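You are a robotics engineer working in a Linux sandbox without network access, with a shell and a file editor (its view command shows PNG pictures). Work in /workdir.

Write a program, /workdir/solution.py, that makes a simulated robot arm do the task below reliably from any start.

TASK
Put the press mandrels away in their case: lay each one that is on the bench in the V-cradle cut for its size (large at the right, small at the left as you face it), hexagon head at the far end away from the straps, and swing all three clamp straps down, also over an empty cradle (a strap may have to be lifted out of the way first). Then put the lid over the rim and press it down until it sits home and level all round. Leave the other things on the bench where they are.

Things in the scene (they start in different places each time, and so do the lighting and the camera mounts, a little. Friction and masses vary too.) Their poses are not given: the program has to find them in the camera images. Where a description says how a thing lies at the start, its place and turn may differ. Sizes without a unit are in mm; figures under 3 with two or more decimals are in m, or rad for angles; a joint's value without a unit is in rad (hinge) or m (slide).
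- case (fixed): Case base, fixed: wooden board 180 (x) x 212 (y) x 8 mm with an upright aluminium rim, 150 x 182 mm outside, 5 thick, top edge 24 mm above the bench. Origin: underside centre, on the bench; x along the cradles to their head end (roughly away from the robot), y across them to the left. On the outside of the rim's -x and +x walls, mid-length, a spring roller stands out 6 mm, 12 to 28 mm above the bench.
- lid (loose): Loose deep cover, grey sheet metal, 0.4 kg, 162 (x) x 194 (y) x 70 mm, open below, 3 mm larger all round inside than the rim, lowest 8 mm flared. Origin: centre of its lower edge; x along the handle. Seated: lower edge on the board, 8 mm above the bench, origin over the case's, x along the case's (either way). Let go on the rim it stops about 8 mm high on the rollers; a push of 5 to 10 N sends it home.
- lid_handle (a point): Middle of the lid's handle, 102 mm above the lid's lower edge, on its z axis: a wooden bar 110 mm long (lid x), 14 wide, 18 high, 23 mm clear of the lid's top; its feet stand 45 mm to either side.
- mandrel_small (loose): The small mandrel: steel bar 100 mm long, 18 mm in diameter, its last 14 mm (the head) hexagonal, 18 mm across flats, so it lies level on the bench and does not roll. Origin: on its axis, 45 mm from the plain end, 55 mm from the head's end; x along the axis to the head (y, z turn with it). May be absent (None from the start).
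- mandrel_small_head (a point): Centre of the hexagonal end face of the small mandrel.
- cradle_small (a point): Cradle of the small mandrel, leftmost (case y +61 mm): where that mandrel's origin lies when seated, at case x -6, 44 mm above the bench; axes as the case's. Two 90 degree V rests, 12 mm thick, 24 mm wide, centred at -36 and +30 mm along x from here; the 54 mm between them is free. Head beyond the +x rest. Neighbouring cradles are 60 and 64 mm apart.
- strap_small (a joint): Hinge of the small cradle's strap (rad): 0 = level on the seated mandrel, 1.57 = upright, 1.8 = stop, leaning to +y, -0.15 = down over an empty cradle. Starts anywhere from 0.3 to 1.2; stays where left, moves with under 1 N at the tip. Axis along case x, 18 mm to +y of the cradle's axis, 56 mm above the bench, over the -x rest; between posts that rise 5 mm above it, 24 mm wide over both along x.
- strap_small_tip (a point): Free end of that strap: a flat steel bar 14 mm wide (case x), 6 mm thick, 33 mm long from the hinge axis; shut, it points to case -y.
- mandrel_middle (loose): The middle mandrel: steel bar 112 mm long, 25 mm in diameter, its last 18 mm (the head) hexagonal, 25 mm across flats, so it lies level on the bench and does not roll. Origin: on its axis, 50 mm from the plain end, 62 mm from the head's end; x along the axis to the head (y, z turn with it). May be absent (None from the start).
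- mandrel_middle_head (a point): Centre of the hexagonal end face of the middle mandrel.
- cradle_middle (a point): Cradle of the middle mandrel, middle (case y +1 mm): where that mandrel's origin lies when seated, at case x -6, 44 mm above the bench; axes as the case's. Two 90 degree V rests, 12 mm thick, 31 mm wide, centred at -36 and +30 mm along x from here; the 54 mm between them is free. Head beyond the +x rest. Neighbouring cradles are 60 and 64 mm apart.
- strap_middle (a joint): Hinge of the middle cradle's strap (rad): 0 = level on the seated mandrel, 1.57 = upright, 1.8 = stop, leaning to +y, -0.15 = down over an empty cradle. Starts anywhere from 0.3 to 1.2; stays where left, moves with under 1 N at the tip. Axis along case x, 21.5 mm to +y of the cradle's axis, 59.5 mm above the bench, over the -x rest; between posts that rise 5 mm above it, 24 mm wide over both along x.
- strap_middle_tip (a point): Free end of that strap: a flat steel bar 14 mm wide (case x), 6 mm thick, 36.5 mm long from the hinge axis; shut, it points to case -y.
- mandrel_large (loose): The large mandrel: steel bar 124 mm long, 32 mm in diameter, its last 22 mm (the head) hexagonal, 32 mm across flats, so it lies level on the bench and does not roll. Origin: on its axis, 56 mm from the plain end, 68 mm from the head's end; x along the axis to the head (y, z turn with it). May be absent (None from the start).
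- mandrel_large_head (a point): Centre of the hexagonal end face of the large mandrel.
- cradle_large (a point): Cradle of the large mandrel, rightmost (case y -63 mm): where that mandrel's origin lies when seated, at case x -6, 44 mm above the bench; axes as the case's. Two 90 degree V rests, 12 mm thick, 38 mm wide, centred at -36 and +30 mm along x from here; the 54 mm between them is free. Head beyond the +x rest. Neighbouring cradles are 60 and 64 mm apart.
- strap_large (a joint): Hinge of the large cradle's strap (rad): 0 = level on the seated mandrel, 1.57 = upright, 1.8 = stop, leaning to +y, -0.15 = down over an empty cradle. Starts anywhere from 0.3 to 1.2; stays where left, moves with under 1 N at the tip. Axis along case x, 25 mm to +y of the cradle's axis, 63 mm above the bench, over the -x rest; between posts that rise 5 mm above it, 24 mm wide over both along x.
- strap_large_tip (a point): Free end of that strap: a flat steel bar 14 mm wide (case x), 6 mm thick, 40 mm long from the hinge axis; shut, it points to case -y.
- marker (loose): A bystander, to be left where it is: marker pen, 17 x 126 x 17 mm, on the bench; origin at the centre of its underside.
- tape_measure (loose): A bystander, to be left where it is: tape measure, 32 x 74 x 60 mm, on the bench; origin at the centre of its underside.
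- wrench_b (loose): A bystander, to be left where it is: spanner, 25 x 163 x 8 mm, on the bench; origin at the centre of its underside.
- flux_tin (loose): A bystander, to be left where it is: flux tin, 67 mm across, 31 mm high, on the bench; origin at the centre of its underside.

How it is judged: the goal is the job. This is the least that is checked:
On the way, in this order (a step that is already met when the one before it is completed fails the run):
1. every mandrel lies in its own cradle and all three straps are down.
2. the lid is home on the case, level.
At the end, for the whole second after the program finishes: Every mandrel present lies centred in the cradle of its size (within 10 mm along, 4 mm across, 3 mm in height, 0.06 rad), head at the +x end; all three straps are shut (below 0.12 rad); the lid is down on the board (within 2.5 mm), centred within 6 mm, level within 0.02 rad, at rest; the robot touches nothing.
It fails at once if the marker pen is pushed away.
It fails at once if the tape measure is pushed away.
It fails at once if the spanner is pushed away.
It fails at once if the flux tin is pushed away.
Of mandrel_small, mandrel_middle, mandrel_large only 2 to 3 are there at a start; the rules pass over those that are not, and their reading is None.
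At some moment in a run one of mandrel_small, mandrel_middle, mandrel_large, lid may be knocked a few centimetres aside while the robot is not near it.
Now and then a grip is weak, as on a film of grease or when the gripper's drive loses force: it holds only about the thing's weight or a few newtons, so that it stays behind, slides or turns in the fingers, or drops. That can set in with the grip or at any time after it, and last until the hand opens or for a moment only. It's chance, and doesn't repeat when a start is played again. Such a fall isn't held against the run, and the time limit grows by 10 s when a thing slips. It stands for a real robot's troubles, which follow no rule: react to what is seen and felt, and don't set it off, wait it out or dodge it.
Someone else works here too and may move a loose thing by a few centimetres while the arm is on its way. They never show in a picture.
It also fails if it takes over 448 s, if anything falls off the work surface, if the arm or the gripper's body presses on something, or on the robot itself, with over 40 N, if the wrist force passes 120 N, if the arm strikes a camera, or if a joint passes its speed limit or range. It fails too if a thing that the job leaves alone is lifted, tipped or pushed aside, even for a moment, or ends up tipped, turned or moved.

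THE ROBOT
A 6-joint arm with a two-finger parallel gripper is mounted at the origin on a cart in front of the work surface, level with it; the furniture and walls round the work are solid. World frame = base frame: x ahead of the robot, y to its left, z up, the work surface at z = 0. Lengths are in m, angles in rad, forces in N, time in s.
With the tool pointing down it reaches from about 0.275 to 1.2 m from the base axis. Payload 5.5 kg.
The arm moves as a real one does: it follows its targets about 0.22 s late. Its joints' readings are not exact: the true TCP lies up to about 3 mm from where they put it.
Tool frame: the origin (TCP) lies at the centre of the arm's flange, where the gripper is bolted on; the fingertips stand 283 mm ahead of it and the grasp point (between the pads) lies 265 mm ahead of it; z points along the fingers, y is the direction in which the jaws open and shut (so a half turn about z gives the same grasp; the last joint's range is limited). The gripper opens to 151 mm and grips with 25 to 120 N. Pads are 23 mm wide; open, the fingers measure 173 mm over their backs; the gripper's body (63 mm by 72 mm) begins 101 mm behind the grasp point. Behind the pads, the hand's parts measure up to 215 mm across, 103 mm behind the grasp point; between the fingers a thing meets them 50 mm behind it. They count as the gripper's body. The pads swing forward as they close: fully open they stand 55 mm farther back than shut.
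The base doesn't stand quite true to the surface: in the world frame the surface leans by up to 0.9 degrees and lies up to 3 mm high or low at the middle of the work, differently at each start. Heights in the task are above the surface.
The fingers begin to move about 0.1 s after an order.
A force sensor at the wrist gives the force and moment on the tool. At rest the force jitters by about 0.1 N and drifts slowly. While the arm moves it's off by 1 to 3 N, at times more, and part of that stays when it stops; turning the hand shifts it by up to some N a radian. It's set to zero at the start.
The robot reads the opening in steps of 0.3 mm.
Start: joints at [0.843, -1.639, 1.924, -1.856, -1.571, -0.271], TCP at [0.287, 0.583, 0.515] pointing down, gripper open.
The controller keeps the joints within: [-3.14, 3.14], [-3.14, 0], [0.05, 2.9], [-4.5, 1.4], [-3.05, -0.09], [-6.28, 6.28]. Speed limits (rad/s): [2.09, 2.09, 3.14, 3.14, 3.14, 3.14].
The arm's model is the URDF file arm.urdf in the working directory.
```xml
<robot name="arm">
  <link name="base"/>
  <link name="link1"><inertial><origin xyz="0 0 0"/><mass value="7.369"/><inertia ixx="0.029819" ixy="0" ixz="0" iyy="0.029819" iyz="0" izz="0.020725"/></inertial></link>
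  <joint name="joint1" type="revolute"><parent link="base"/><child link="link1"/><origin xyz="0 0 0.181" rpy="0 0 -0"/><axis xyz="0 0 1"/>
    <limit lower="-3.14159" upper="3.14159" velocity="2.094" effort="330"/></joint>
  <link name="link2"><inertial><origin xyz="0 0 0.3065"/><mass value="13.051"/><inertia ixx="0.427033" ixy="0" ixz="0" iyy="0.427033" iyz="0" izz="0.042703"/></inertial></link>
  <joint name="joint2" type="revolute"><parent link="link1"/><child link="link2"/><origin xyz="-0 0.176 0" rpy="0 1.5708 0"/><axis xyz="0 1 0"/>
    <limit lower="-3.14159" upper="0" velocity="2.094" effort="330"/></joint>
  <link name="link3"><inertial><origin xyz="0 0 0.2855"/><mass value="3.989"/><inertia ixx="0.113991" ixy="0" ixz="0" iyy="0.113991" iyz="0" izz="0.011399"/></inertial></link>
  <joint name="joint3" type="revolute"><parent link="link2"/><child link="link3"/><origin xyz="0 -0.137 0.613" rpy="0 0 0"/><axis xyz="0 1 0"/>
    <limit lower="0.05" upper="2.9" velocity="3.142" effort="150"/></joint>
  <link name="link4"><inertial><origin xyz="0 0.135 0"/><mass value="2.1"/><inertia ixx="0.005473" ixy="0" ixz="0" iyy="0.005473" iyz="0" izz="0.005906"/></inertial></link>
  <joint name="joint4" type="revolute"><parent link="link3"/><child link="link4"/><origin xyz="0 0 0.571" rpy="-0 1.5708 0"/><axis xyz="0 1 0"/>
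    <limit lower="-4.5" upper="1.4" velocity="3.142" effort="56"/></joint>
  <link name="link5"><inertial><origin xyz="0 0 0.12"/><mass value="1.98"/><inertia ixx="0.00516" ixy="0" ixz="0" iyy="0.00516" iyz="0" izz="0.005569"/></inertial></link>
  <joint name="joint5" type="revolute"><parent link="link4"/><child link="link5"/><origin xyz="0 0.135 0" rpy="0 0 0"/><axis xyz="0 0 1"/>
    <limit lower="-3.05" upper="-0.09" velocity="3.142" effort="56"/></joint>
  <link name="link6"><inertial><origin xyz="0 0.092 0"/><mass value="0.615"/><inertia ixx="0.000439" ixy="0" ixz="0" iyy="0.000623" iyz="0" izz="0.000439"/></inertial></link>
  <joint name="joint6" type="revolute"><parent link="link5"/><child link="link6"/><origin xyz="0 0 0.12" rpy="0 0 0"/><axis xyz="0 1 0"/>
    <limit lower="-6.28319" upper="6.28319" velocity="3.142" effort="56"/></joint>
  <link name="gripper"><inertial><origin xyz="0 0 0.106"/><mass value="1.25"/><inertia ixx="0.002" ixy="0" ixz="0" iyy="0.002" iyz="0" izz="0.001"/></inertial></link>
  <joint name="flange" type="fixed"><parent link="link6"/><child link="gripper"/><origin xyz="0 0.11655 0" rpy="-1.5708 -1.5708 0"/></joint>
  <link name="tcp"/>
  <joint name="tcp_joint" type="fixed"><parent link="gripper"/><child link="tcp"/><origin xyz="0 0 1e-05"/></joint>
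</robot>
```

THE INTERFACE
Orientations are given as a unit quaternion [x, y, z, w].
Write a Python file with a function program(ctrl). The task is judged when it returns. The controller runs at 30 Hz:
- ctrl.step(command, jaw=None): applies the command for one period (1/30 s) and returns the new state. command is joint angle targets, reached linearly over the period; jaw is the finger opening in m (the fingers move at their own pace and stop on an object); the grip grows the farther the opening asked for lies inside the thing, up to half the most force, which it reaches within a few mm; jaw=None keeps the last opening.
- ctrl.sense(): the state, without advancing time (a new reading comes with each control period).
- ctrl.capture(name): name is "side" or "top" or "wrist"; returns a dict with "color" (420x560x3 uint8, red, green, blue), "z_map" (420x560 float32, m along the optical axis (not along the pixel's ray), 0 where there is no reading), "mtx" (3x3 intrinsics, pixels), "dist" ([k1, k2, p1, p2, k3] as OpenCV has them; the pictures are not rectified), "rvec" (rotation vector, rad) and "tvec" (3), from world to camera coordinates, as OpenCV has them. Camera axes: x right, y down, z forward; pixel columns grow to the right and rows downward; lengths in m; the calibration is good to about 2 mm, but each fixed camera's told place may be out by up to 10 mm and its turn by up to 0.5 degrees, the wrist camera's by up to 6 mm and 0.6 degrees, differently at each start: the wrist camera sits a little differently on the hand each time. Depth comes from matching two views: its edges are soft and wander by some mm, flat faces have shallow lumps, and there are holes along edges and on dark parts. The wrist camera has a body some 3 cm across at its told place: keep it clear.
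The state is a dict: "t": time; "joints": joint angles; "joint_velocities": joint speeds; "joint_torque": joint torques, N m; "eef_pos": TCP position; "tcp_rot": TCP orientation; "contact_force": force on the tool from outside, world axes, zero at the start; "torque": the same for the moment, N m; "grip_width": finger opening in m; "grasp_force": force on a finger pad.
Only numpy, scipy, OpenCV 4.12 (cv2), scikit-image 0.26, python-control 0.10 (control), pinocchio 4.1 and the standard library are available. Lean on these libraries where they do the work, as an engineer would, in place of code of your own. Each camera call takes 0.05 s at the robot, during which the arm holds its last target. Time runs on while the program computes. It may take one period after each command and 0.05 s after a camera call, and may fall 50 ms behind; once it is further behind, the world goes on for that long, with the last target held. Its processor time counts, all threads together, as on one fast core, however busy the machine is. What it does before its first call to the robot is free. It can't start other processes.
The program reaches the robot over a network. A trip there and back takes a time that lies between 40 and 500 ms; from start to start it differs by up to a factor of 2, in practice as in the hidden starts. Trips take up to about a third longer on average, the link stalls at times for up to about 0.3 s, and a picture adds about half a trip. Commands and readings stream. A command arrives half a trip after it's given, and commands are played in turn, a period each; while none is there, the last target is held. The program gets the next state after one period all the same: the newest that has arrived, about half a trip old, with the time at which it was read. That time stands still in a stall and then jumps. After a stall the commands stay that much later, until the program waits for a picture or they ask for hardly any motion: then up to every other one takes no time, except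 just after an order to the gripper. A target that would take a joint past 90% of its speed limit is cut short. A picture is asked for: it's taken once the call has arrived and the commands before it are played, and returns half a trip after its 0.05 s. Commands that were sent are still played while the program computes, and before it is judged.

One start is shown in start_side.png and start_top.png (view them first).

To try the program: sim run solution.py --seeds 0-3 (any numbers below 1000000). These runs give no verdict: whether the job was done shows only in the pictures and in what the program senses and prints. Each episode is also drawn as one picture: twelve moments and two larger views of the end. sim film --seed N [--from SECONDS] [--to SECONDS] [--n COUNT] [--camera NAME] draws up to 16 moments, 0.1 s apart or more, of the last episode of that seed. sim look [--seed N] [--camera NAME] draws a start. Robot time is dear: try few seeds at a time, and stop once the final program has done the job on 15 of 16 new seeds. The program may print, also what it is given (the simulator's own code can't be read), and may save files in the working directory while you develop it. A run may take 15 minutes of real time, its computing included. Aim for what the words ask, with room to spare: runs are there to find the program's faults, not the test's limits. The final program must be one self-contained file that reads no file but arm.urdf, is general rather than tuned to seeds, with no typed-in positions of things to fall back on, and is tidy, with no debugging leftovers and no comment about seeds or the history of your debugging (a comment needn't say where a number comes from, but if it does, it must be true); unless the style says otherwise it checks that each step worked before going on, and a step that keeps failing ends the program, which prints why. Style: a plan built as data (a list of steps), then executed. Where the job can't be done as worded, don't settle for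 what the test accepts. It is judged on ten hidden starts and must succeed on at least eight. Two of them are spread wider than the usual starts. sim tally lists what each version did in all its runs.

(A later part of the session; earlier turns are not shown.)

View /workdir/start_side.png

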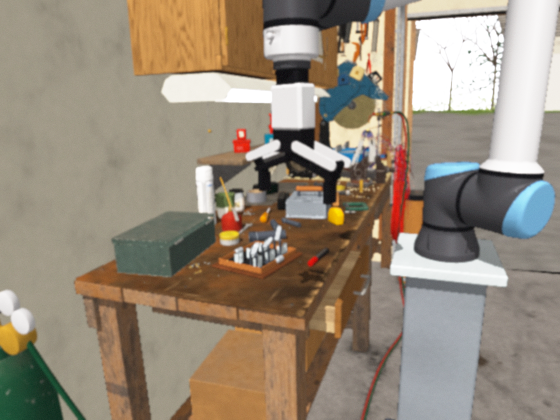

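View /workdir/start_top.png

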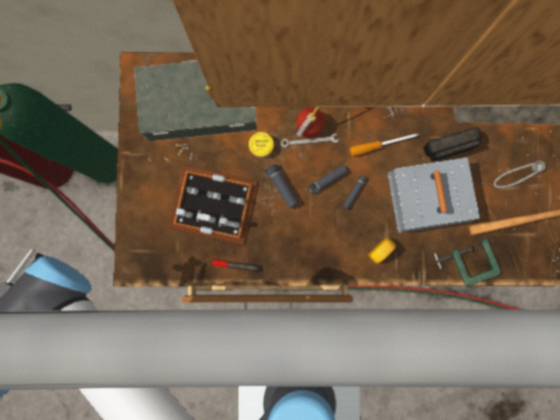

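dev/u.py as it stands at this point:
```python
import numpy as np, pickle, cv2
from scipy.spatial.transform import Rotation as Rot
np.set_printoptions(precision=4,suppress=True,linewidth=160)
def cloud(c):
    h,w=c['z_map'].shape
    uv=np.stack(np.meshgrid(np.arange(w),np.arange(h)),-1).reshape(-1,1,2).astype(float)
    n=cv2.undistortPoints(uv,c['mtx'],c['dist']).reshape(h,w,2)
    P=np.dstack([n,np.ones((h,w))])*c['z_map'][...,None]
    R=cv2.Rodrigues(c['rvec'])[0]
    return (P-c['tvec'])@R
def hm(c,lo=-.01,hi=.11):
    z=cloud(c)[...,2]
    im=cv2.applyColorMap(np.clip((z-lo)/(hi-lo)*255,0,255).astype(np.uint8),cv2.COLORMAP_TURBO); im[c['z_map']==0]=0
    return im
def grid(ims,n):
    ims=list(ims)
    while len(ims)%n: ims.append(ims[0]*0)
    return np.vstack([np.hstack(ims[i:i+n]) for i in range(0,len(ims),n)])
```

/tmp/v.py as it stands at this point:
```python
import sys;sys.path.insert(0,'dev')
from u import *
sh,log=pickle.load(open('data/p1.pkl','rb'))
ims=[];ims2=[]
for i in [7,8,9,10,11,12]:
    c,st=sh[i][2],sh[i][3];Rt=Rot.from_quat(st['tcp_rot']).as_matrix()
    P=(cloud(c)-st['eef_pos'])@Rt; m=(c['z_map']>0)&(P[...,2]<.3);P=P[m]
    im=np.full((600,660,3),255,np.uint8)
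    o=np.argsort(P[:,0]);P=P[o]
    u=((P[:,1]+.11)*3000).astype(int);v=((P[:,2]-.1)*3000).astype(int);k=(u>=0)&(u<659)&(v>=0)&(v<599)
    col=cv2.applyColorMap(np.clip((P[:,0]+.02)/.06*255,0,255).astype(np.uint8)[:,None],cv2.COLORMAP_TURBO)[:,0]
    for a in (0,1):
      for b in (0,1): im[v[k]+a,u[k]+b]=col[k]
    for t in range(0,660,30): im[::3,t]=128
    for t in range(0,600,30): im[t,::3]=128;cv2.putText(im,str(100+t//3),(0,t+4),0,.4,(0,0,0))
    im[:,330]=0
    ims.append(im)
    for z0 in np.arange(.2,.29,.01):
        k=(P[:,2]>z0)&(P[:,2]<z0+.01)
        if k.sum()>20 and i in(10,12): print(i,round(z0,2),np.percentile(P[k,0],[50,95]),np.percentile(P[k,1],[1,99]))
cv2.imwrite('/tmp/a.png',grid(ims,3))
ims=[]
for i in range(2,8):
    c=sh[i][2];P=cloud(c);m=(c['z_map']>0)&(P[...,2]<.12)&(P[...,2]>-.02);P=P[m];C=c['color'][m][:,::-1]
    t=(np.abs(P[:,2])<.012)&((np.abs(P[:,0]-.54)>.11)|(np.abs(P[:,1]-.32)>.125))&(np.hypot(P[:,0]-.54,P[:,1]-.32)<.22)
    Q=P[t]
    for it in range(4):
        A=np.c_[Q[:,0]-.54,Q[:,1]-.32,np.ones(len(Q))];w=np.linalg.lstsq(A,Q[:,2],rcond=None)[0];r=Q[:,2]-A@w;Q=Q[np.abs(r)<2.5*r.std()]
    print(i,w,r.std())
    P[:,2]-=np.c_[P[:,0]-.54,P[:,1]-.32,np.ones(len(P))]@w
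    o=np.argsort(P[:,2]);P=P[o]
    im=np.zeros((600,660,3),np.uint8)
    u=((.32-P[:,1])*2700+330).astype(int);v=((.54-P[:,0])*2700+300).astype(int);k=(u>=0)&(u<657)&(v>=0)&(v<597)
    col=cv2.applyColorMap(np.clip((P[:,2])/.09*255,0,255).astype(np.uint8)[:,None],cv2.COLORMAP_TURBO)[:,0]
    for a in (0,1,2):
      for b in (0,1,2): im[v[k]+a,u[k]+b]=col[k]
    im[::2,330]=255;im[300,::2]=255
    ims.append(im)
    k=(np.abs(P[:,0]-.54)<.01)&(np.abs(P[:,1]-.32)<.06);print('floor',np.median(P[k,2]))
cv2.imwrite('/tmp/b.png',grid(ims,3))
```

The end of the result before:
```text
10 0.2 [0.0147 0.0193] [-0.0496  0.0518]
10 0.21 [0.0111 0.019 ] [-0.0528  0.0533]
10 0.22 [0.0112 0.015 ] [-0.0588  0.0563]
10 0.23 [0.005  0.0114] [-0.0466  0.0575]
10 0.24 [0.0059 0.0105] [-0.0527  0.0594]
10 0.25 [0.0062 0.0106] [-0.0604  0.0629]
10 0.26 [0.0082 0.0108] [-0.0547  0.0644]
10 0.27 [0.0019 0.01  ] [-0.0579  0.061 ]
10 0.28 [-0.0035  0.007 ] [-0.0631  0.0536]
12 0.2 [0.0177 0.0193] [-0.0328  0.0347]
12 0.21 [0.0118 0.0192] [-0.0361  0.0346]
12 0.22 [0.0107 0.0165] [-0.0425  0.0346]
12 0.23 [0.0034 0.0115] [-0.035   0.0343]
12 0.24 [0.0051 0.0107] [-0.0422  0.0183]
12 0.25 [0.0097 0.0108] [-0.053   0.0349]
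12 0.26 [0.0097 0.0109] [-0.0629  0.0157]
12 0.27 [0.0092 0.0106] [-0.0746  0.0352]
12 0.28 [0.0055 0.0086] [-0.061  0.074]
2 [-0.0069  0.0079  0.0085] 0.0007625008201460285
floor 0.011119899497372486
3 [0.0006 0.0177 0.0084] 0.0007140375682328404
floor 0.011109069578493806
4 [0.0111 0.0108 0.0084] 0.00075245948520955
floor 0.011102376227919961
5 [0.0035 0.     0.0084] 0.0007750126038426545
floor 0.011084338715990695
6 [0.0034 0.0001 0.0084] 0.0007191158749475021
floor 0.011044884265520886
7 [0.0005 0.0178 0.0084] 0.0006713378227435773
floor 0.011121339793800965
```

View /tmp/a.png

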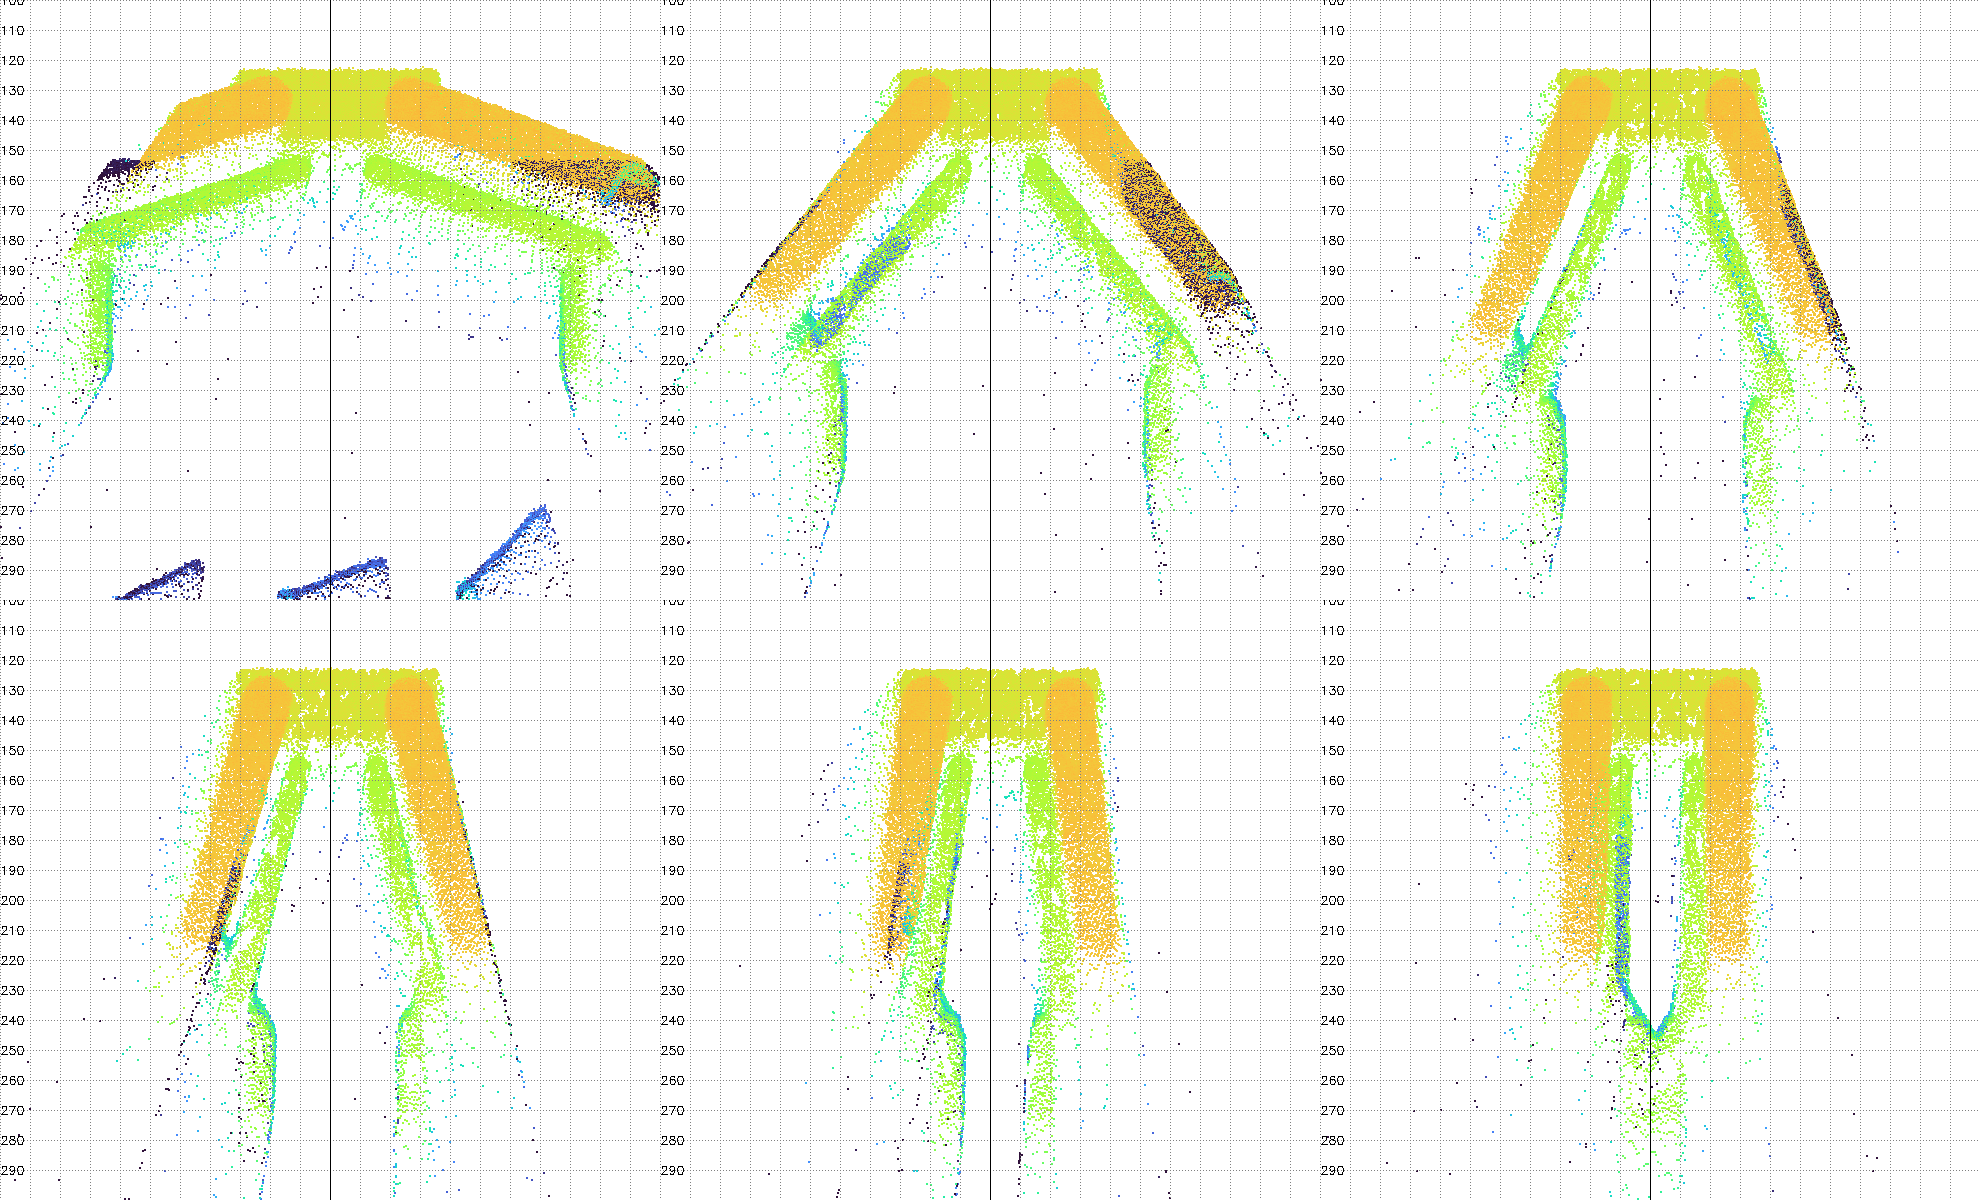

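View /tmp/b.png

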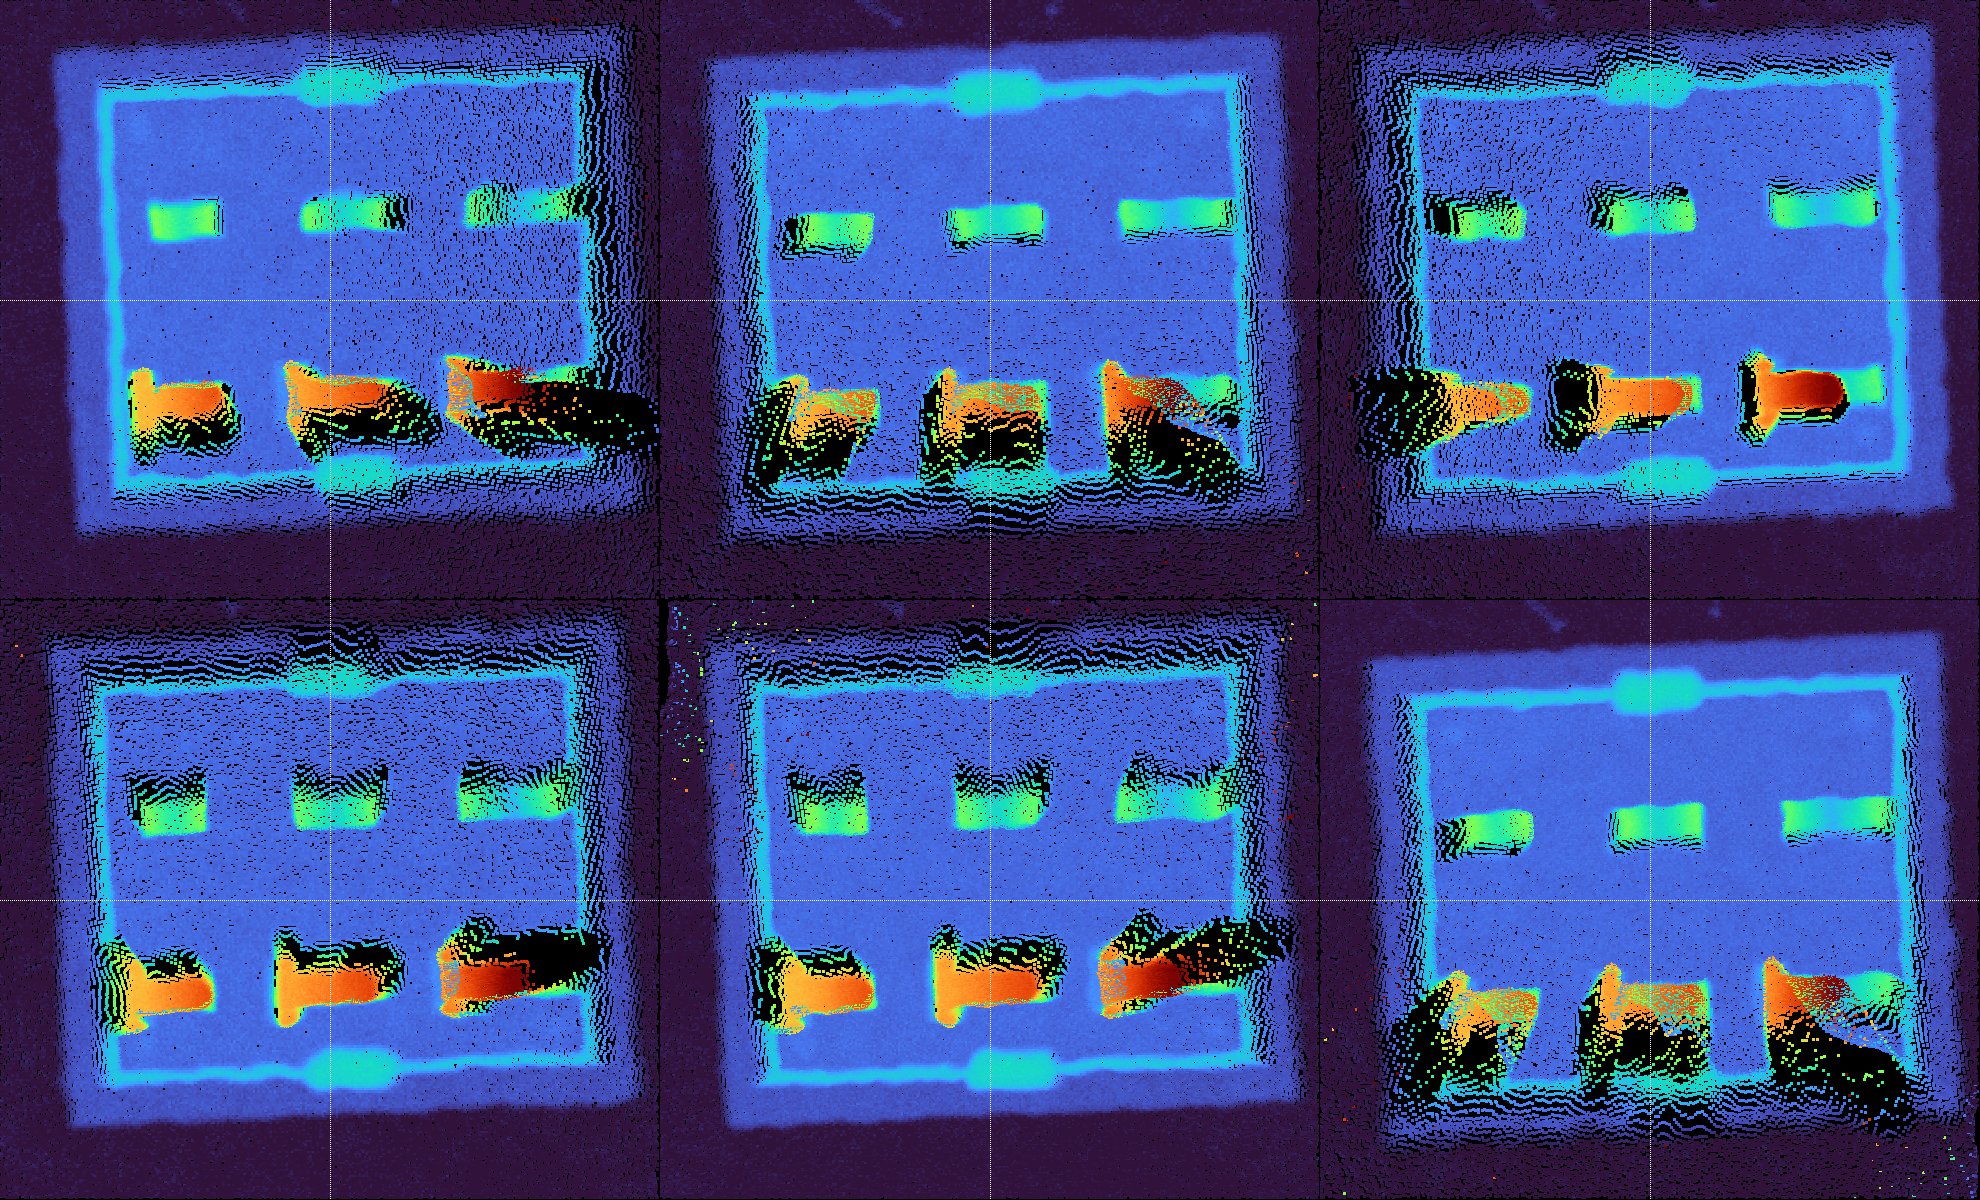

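```bash
cd /workdir; cat > /tmp/v.py <<'E'
import sys;sys.path.insert(0,'dev')
from u import *
from scipy import ndimage as ni
sh,log=pickle.load(open('data/p1.pkl','rb'))
def plot(xs,ys,x0,x1,y0,y1,s,col=None,g=10):
    im=np.full((int((y1-y0)*s),int((x1-x0)*s),3),255,np.uint8)
    for t in range(int(x0),int(x1)):
        if t%g==0: im[::2,int((t-x0)*s)]=190;cv2.putText(im,str(t),(int((t-x0)*s),im.shape[0]-3),0,.3,(0,0,255))
    for t in range(int(y0)+1,int(y1)):
        if t%g==0: im[int((y1-t)*s),::2]=190;cv2.putText(im,str(t),(0,int((y1-t)*s)),0,.3,(0,0,255))
    u=((xs-x0)*s).astype(int);v=((y1-ys)*s).astype(int);k=(u>=0)&(u<im.shape[1])&(v>=0)&(v<im.shape[0])
    im[v[k],u[k]]=0 if col is None else col[k]
    return im
def flat(c):
    P=cloud(c);m=(c['z_map']>0);Q=P[m&(np.abs(P[...,2])<.02)]
    for it in range(8):
        A=np.c_[Q[:,:2],np.ones(len(Q))];w=np.linalg.lstsq(A,Q[:,2],rcond=None)[0];r=Q[:,2]-A@w;Q=Q[np.abs(r)<2*r.std()]
    P[...,2]-=P[...,:2]@w[:2]+w[2];return P*1000,m
ims=[]
for i in (15,16,17):
    c=sh[i][2];P,m=flat(c)
    lab,n=ni.label(ni.binary_closing(m&(P[...,2]>8)&(P[...,2]<35)))
    for j in range(1,n+1):
        k=lab==j
        if k.sum()<1000:continue
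        Q=P[k&m];mu=Q.mean(0);a=np.linalg.svd(Q[:,:2]-mu[:2],full_matrices=False)[2][0]
        s=(P[...,:2]-mu[:2])@a;t=(P[...,:2]-mu[:2])@[-a[1],a[0]]
        if not 90<np.ptp(s[k&m])<125 or np.ptp(t[k&m])>35:continue
        k1=m&(np.abs(s)<30);k2=m&(np.abs(t)<4);k3=m&(np.abs(t)<25)&(P[...,2]>6)&(P[...,2]<35)
        g=c['color'].mean(2)
        print(i,np.median(c['color'][k],0))
        ims.append(np.hstack([plot(t[k1],P[k1][:,2],-25,25,-5,40,6),plot(s[k2],P[k2][:,2],-70,70,-5,40,6),cv2.resize(plot(s[k2],g[k2]/6,-70,70,0,45,3),None,fx=1,fy=2),cv2.resize(plot(s[k3],t[k3],-70,70,-22.5,22.5,3),None,fx=1,fy=2)]))
cv2.imwrite('/tmp/a.png',np.vstack(ims))
ims=[]
for i in (0,1,19):
    c=sh[i][2];P=cloud(c)*1000;m=(c['z_map']>0)&(P[...,1]<300)&(P[...,1]>-700);P=P[m]
    ims.append(np.vstack([plot(P[:,0],P[:,2],350,1000,-20,720,1,g=50),plot(P[:,0][P[:,2]>130],P[:,1][P[:,2]>130],350,1000,-700,300,1,g=50)]))
cv2.imwrite('/tmp/b.png',np.hstack(ims))
t=[l[2]['t'] for l in log];w=[l[2]['grip_width'] for l in log]
i0=[i for i,l in enumerate(log) if l[1]==.15][0];print(np.array(w[i0:i0+70:3]))
E
python3 /tmp/v.py
```

View /tmp/a.png

View /tmp/b.png

```text
15 [131. 134. 139.]
15 [138. 140. 146.]
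15 [125.5  69.5  66. ]
16 [125. 128. 133.]
16 [140. 144. 149.]
17 [127. 129. 134.]
17 [85. 87. 89.]
[-0.      0.      0.      0.     -0.      0.0116  0.0276  0.041   0.0597  0.0757  0.0902  0.1063  0.1236  0.1381  0.1468  0.1499  0.1499  0.1499  0.1499
  0.1499  0.1499  0.1499  0.1499  0.1499]
```

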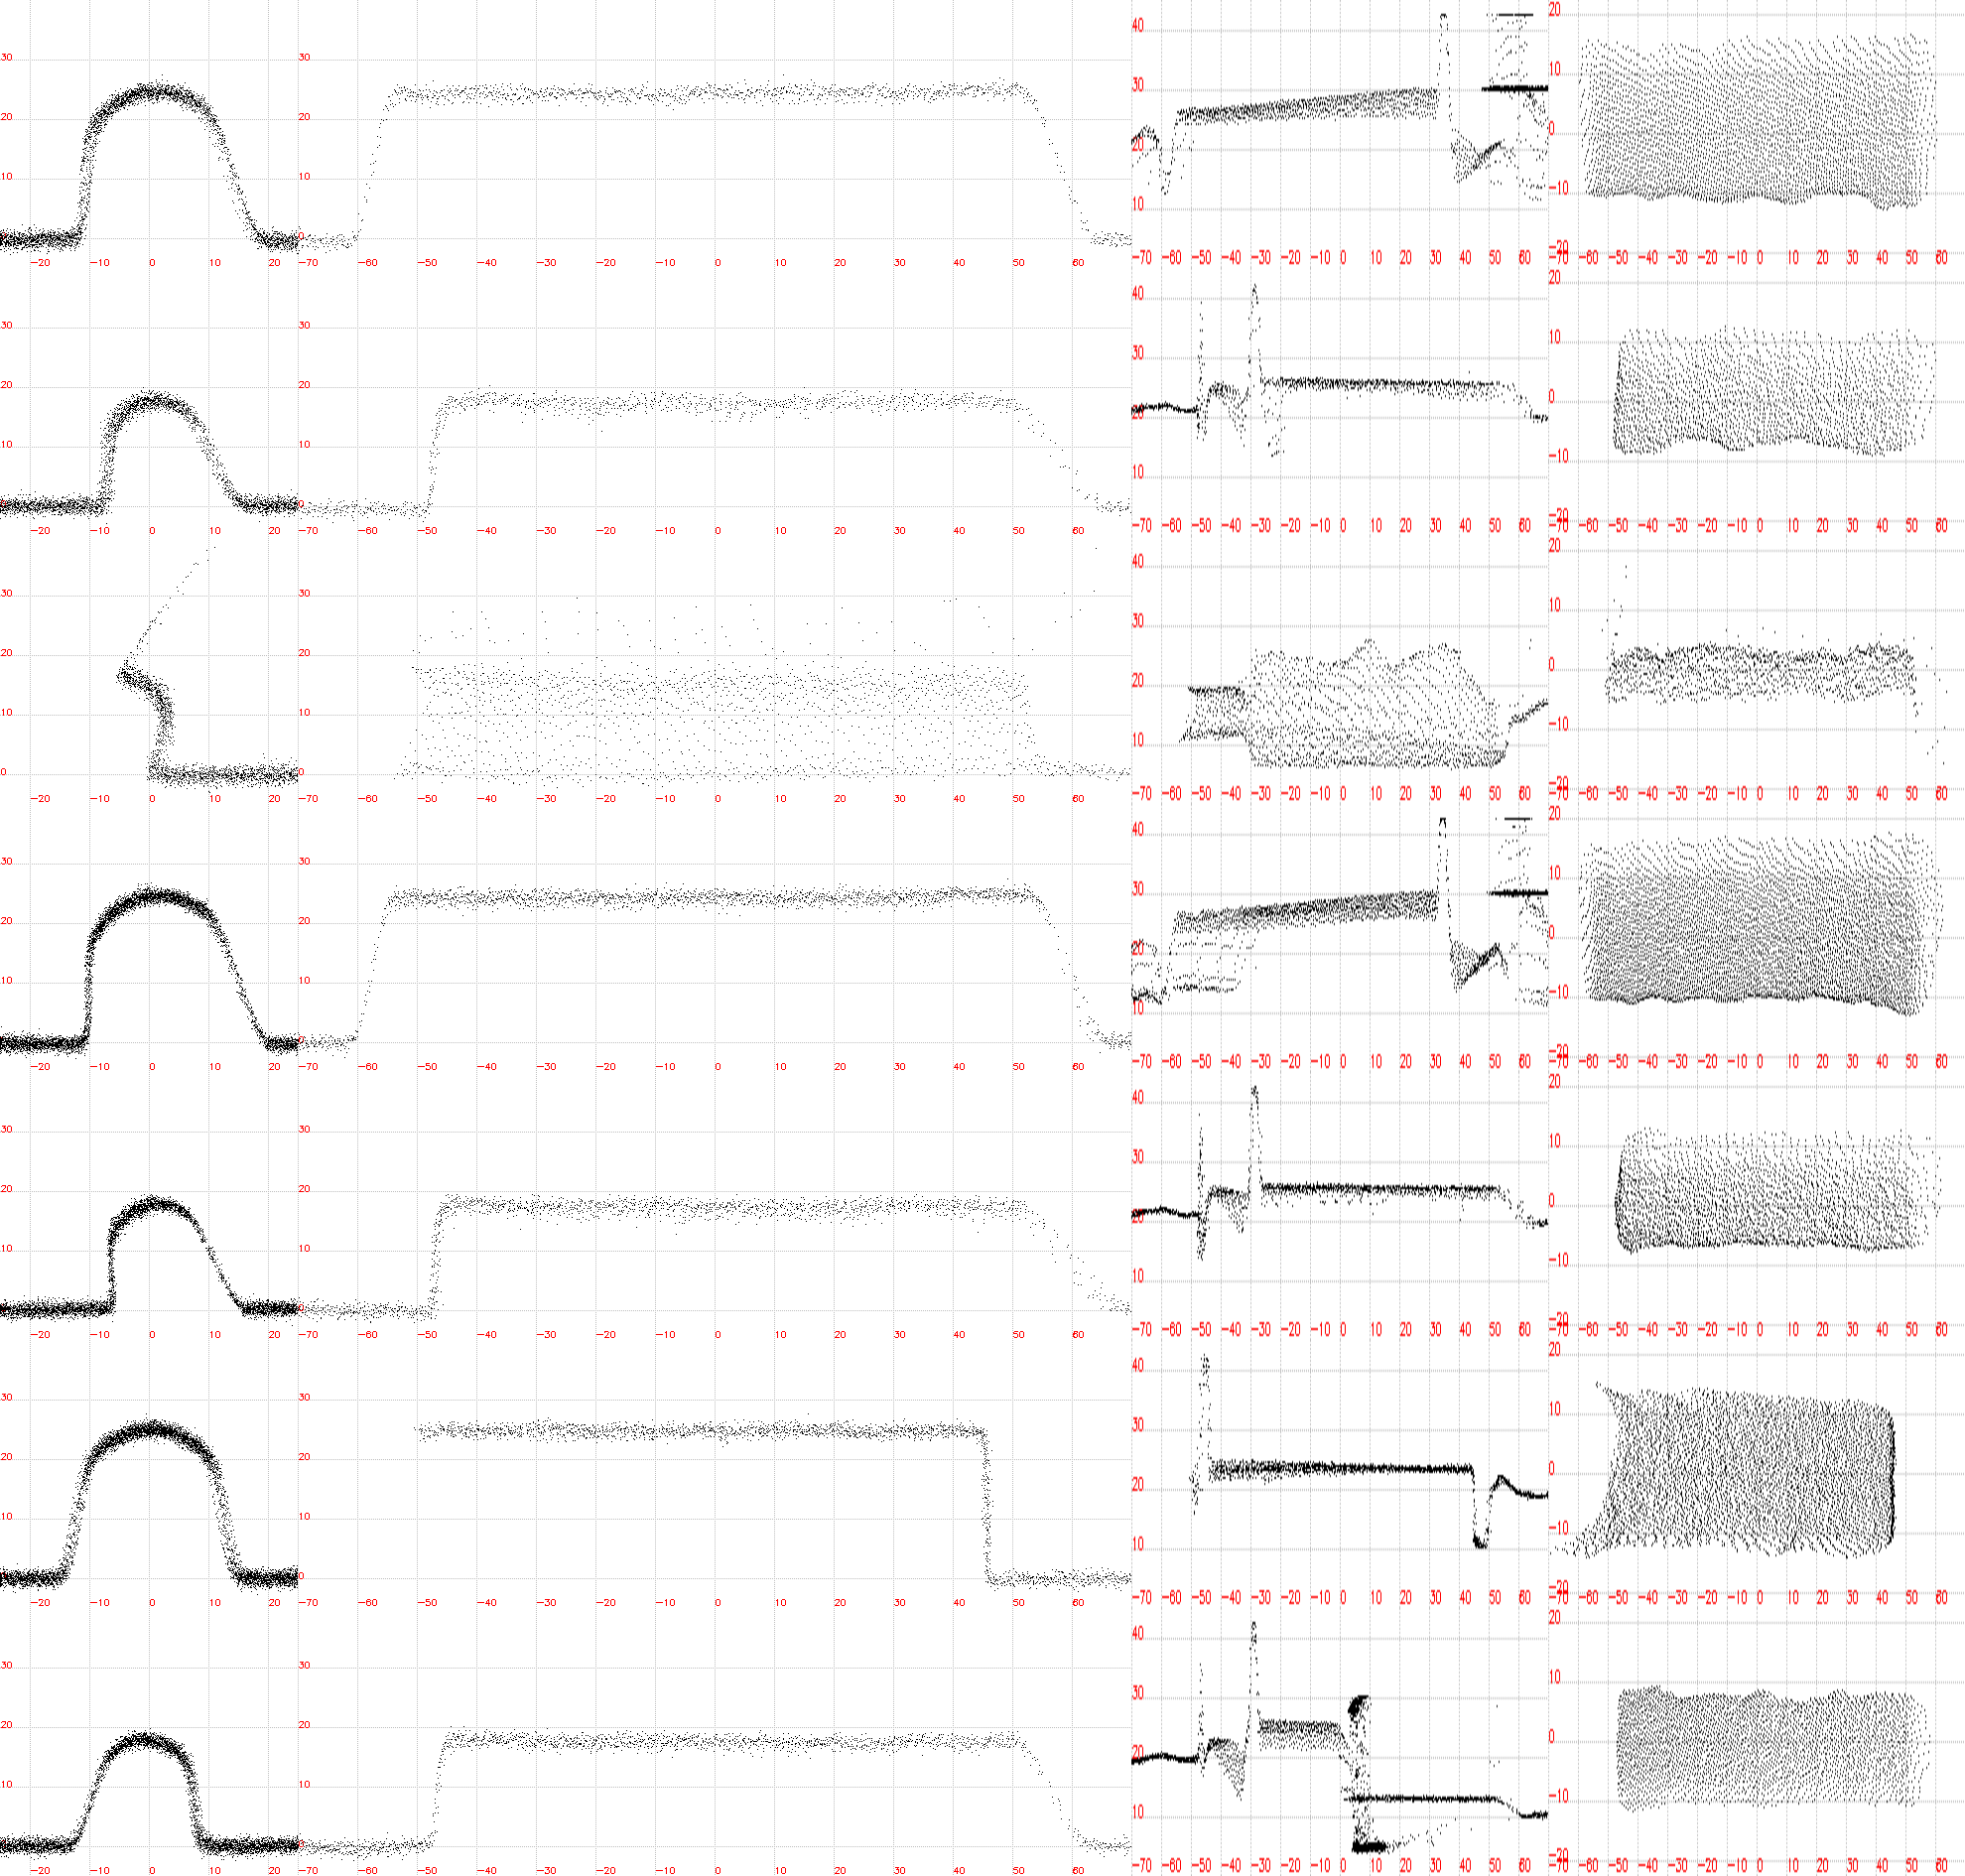

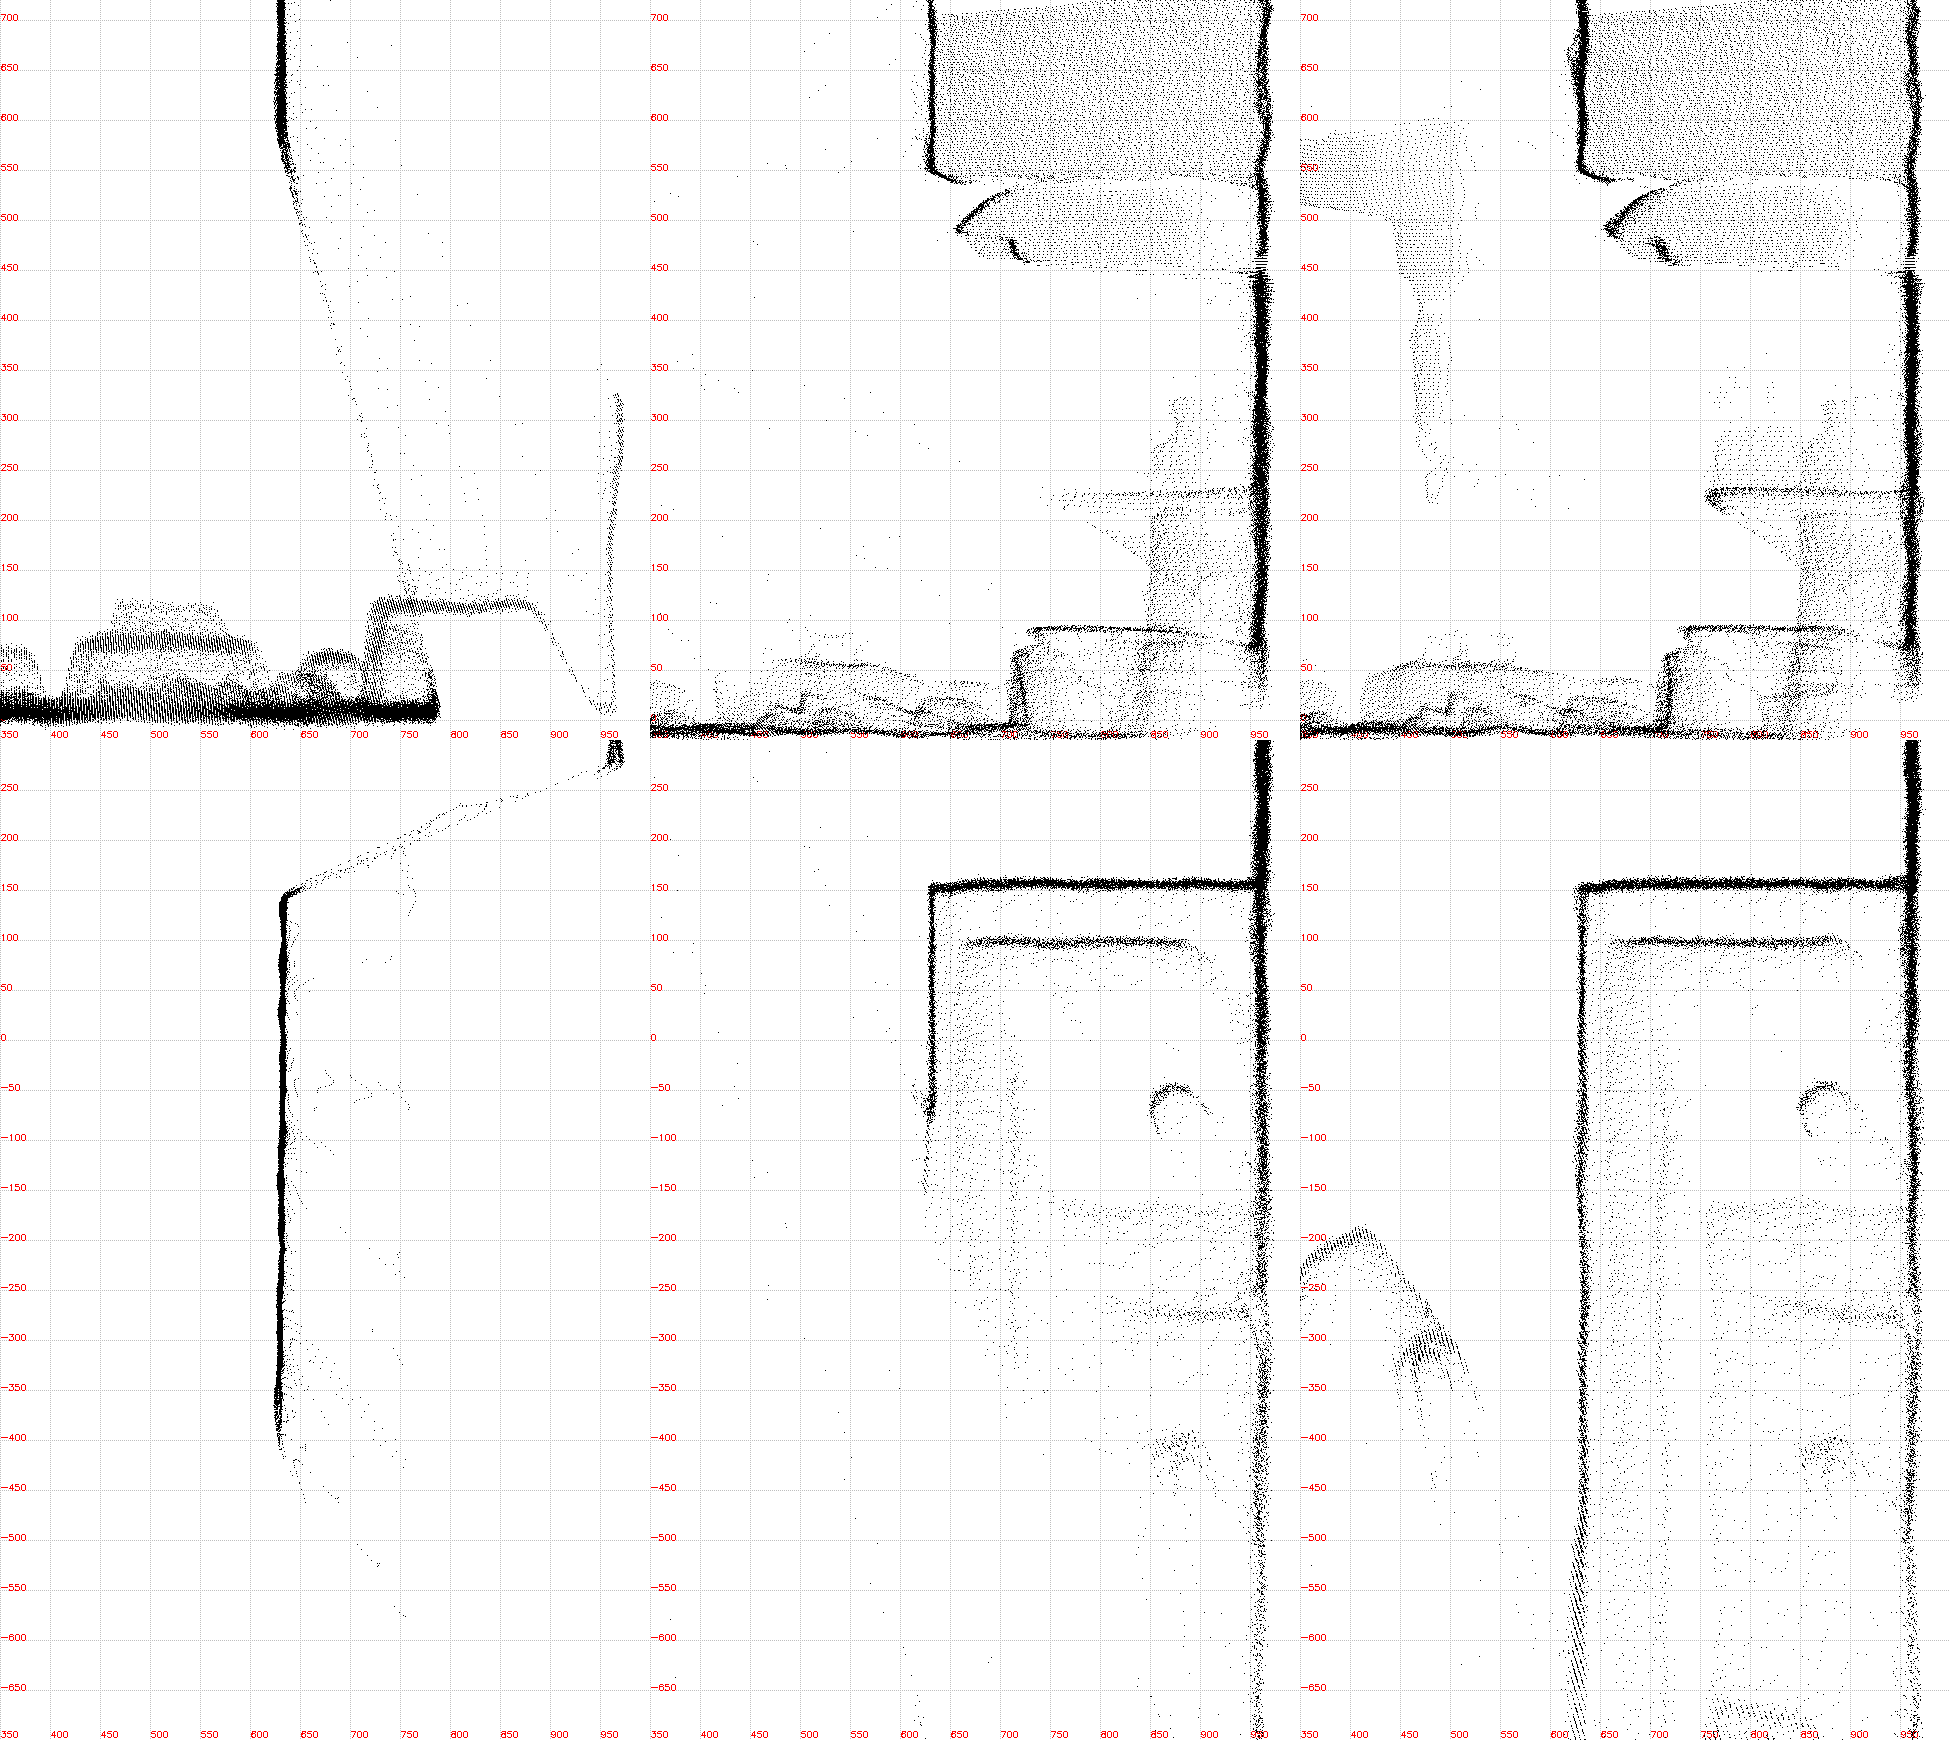

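```bash
cd /workdir; cat > /tmp/v.py <<'E'
import sys;sys.path.insert(0,'dev')
from u import *
import time
from scipy import ndimage as ni
from scipy.optimize import least_squares as ls
sh,log=pickle.load(open('data/p1.pkl','rb'))
g=np.arange(-130,130.1,.5);X,Y=np.meshgrid(g,g,indexing='ij')
H=np.zeros_like(X);H[(abs(X)<90)&(abs(Y)<106)]=8;H[(abs(X)<75)&(abs(Y)<91)]=24;H[(abs(X)<70)&(abs(Y)<86)]=11
H=ni.gaussian_filter(H,4)
def T(R,p):M=np.eye(4);M[:3,:3]=R;M[:3,3]=p;return M
def se(x):return T(Rot.from_rotvec(x[3:]).as_matrix(),x[:3])
res={'d':[],'s':[]};tools=[]
for i in range(2,8):
    c,st=sh[i][2],sh[i][3];P=cloud(c);m=c['z_map']>0;Q=P[m&(np.abs(P[...,2])<.016)&(np.hypot(P[...,0]-.54,P[...,1]-.32)<.25)]
    for it in range(8):
        A=np.c_[Q[:,:2]-[.54,.32],np.ones(len(Q))];w=np.linalg.lstsq(A,Q[:,2],rcond=None)[0];r=Q[:,2]-A@w;Q=Q[np.abs(r)<2.2*r.std()]
    B=T(Rot.from_rotvec([w[1],-w[0],0]).as_matrix(),[.54,.32,w[2]])
    L=(P-B[:3,3])@B[:3,:3]*1000
    Q=L[m&(abs(L[...,2]-12)<16)]
    def loc(x,Q):cs,sn=np.cos(x[2]),np.sin(x[2]);d=Q[...,:2]-x[:2];return d@[cs,sn],d@[-sn,cs]
    x=np.array([0,0,.05])
    for it in range(2):
        u,v=loc(x,Q);k=(abs(u)<98)&(abs(v)<114)&((abs(u)>62)|(abs(v)>80))&(abs(v)>22)&(abs(u+42)>20)&(abs(u-24)>12);S=Q[k]
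        f=lambda x:ni.map_coordinates(H,[(a+130)*2 for a in loc(x,S)],order=1)-S[:,2]
        x=ls(f,x,loss='soft_l1',f_scale=2,x_scale=[1,1,.01],diff_step=None).x
    # screws
    R=cv2.Rodrigues(c['rvec'])[0];o=(-R.T@c['tvec']-B[:3,3])@B[:3,:3]*1000
    d=(cloud({**c,'z_map':c['z_map']*0+1})-B[:3,3])@B[:3,:3]*1000-o;L2=o+d*((12.5-o[2])/d[...,2])[...,None]
    u,v=loc(x,L2);gy=c['color'].mean(2);sc=[]
    for a in(-1,1):
        for b in(-1,1):
            k=np.hypot(u-a*59,v-b*75)<7;wt=np.clip(gy[k]-(gy[k].max()+gy[k].min())/2,0,None)>0
            sc.append([u[k][wt].mean(),v[k][wt].mean(),wt.sum()])
    print(i,x,np.round(sc,1).tolist())
    Tt=T(Rot.from_quat(st['tcp_rot']).as_matrix(),st['eef_pos']);tools.append(Tt)
    res['d'].append(np.linalg.inv(Tt)@B@se(np.r_[x[:2]/1000,0,0,0,x[2]]))
def f(p):
    E=se(np.r_[p[:2],0,p[2:5]]);C=se(p[5:]);o=[]
    for Tt,M in zip(tools,res['d']):
        D=np.linalg.inv(C)@Tt@E@M;o+=[*D[:3,3]*1000,*Rot.from_matrix(D[:3,:3]).as_rotvec()*[300,300,100]]
    return np.array(o)
r=ls(f,np.r_[np.zeros(5),.54,.32,0,0,0,0]);print(r.x*1000);print(r.fun.reshape(-1,6))
E
python3 /tmp/v.py
```

```text
2 [ 7.9825 -7.3536  0.0451] [[-58.6, -75.0, 129.0], [-57.7, 74.9, 159.0], [59.6, -76.5, 60.0], [59.9, 76.3, 113.0]]
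3 [ 5.1618 -4.2895  0.0433] [[-59.5, -75.3, 113.0], [-59.6, 75.1, 88.0], [60.1, -75.7, 108.0], [60.0, 76.1, 111.0]]
4 [ 7.7088 -1.6169  0.0431] [[-59.7, -76.1, 91.0], [-59.8, 76.1, 82.0], [60.2, -75.9, 110.0], [60.1, 76.0, 80.0]]
5 [10.658  -4.5492  0.044 ] [[-60.2, -75.7, 89.0], [-60.1, 76.1, 108.0], [60.2, -75.8, 71.0], [59.9, 76.2, 76.0]]
6 [10.4335 -3.9014  0.0438] [[-60.1, -76.1, 117.0], [-60.1, 75.9, 142.0], [60.2, -76.1, 85.0], [60.0, 75.8, 96.0]]
7 [ 5.2752 -5.0711  0.0442] [[-58.0, -76.0, 123.0], [-59.3, 75.4, 111.0], [60.0, -75.6, 144.0], [60.1, 76.2, 147.0]]
[   38.1973    -0.2018    -3.438    -13.109   2919.8427   531.3456   322.6247     8.4698    -1.8341   -13.6718 -2875.9179]
[[ 0.0608 -0.1369  0.0034  0.0327 -0.0642  0.122 ]
 [ 0.0542  0.2168  0.0431 -0.0267 -0.0118 -0.0628]
 [-0.1113  0.0971 -0.0256  0.0853 -0.021  -0.0817]
 [ 0.0277 -0.1311  0.0185 -0.0459  0.0595  0.0086]
 [-0.1196  0.0649 -0.0197 -0.021   0.0268 -0.0175]
 [ 0.0882 -0.1108 -0.0197 -0.0245  0.0108  0.0314]]
```

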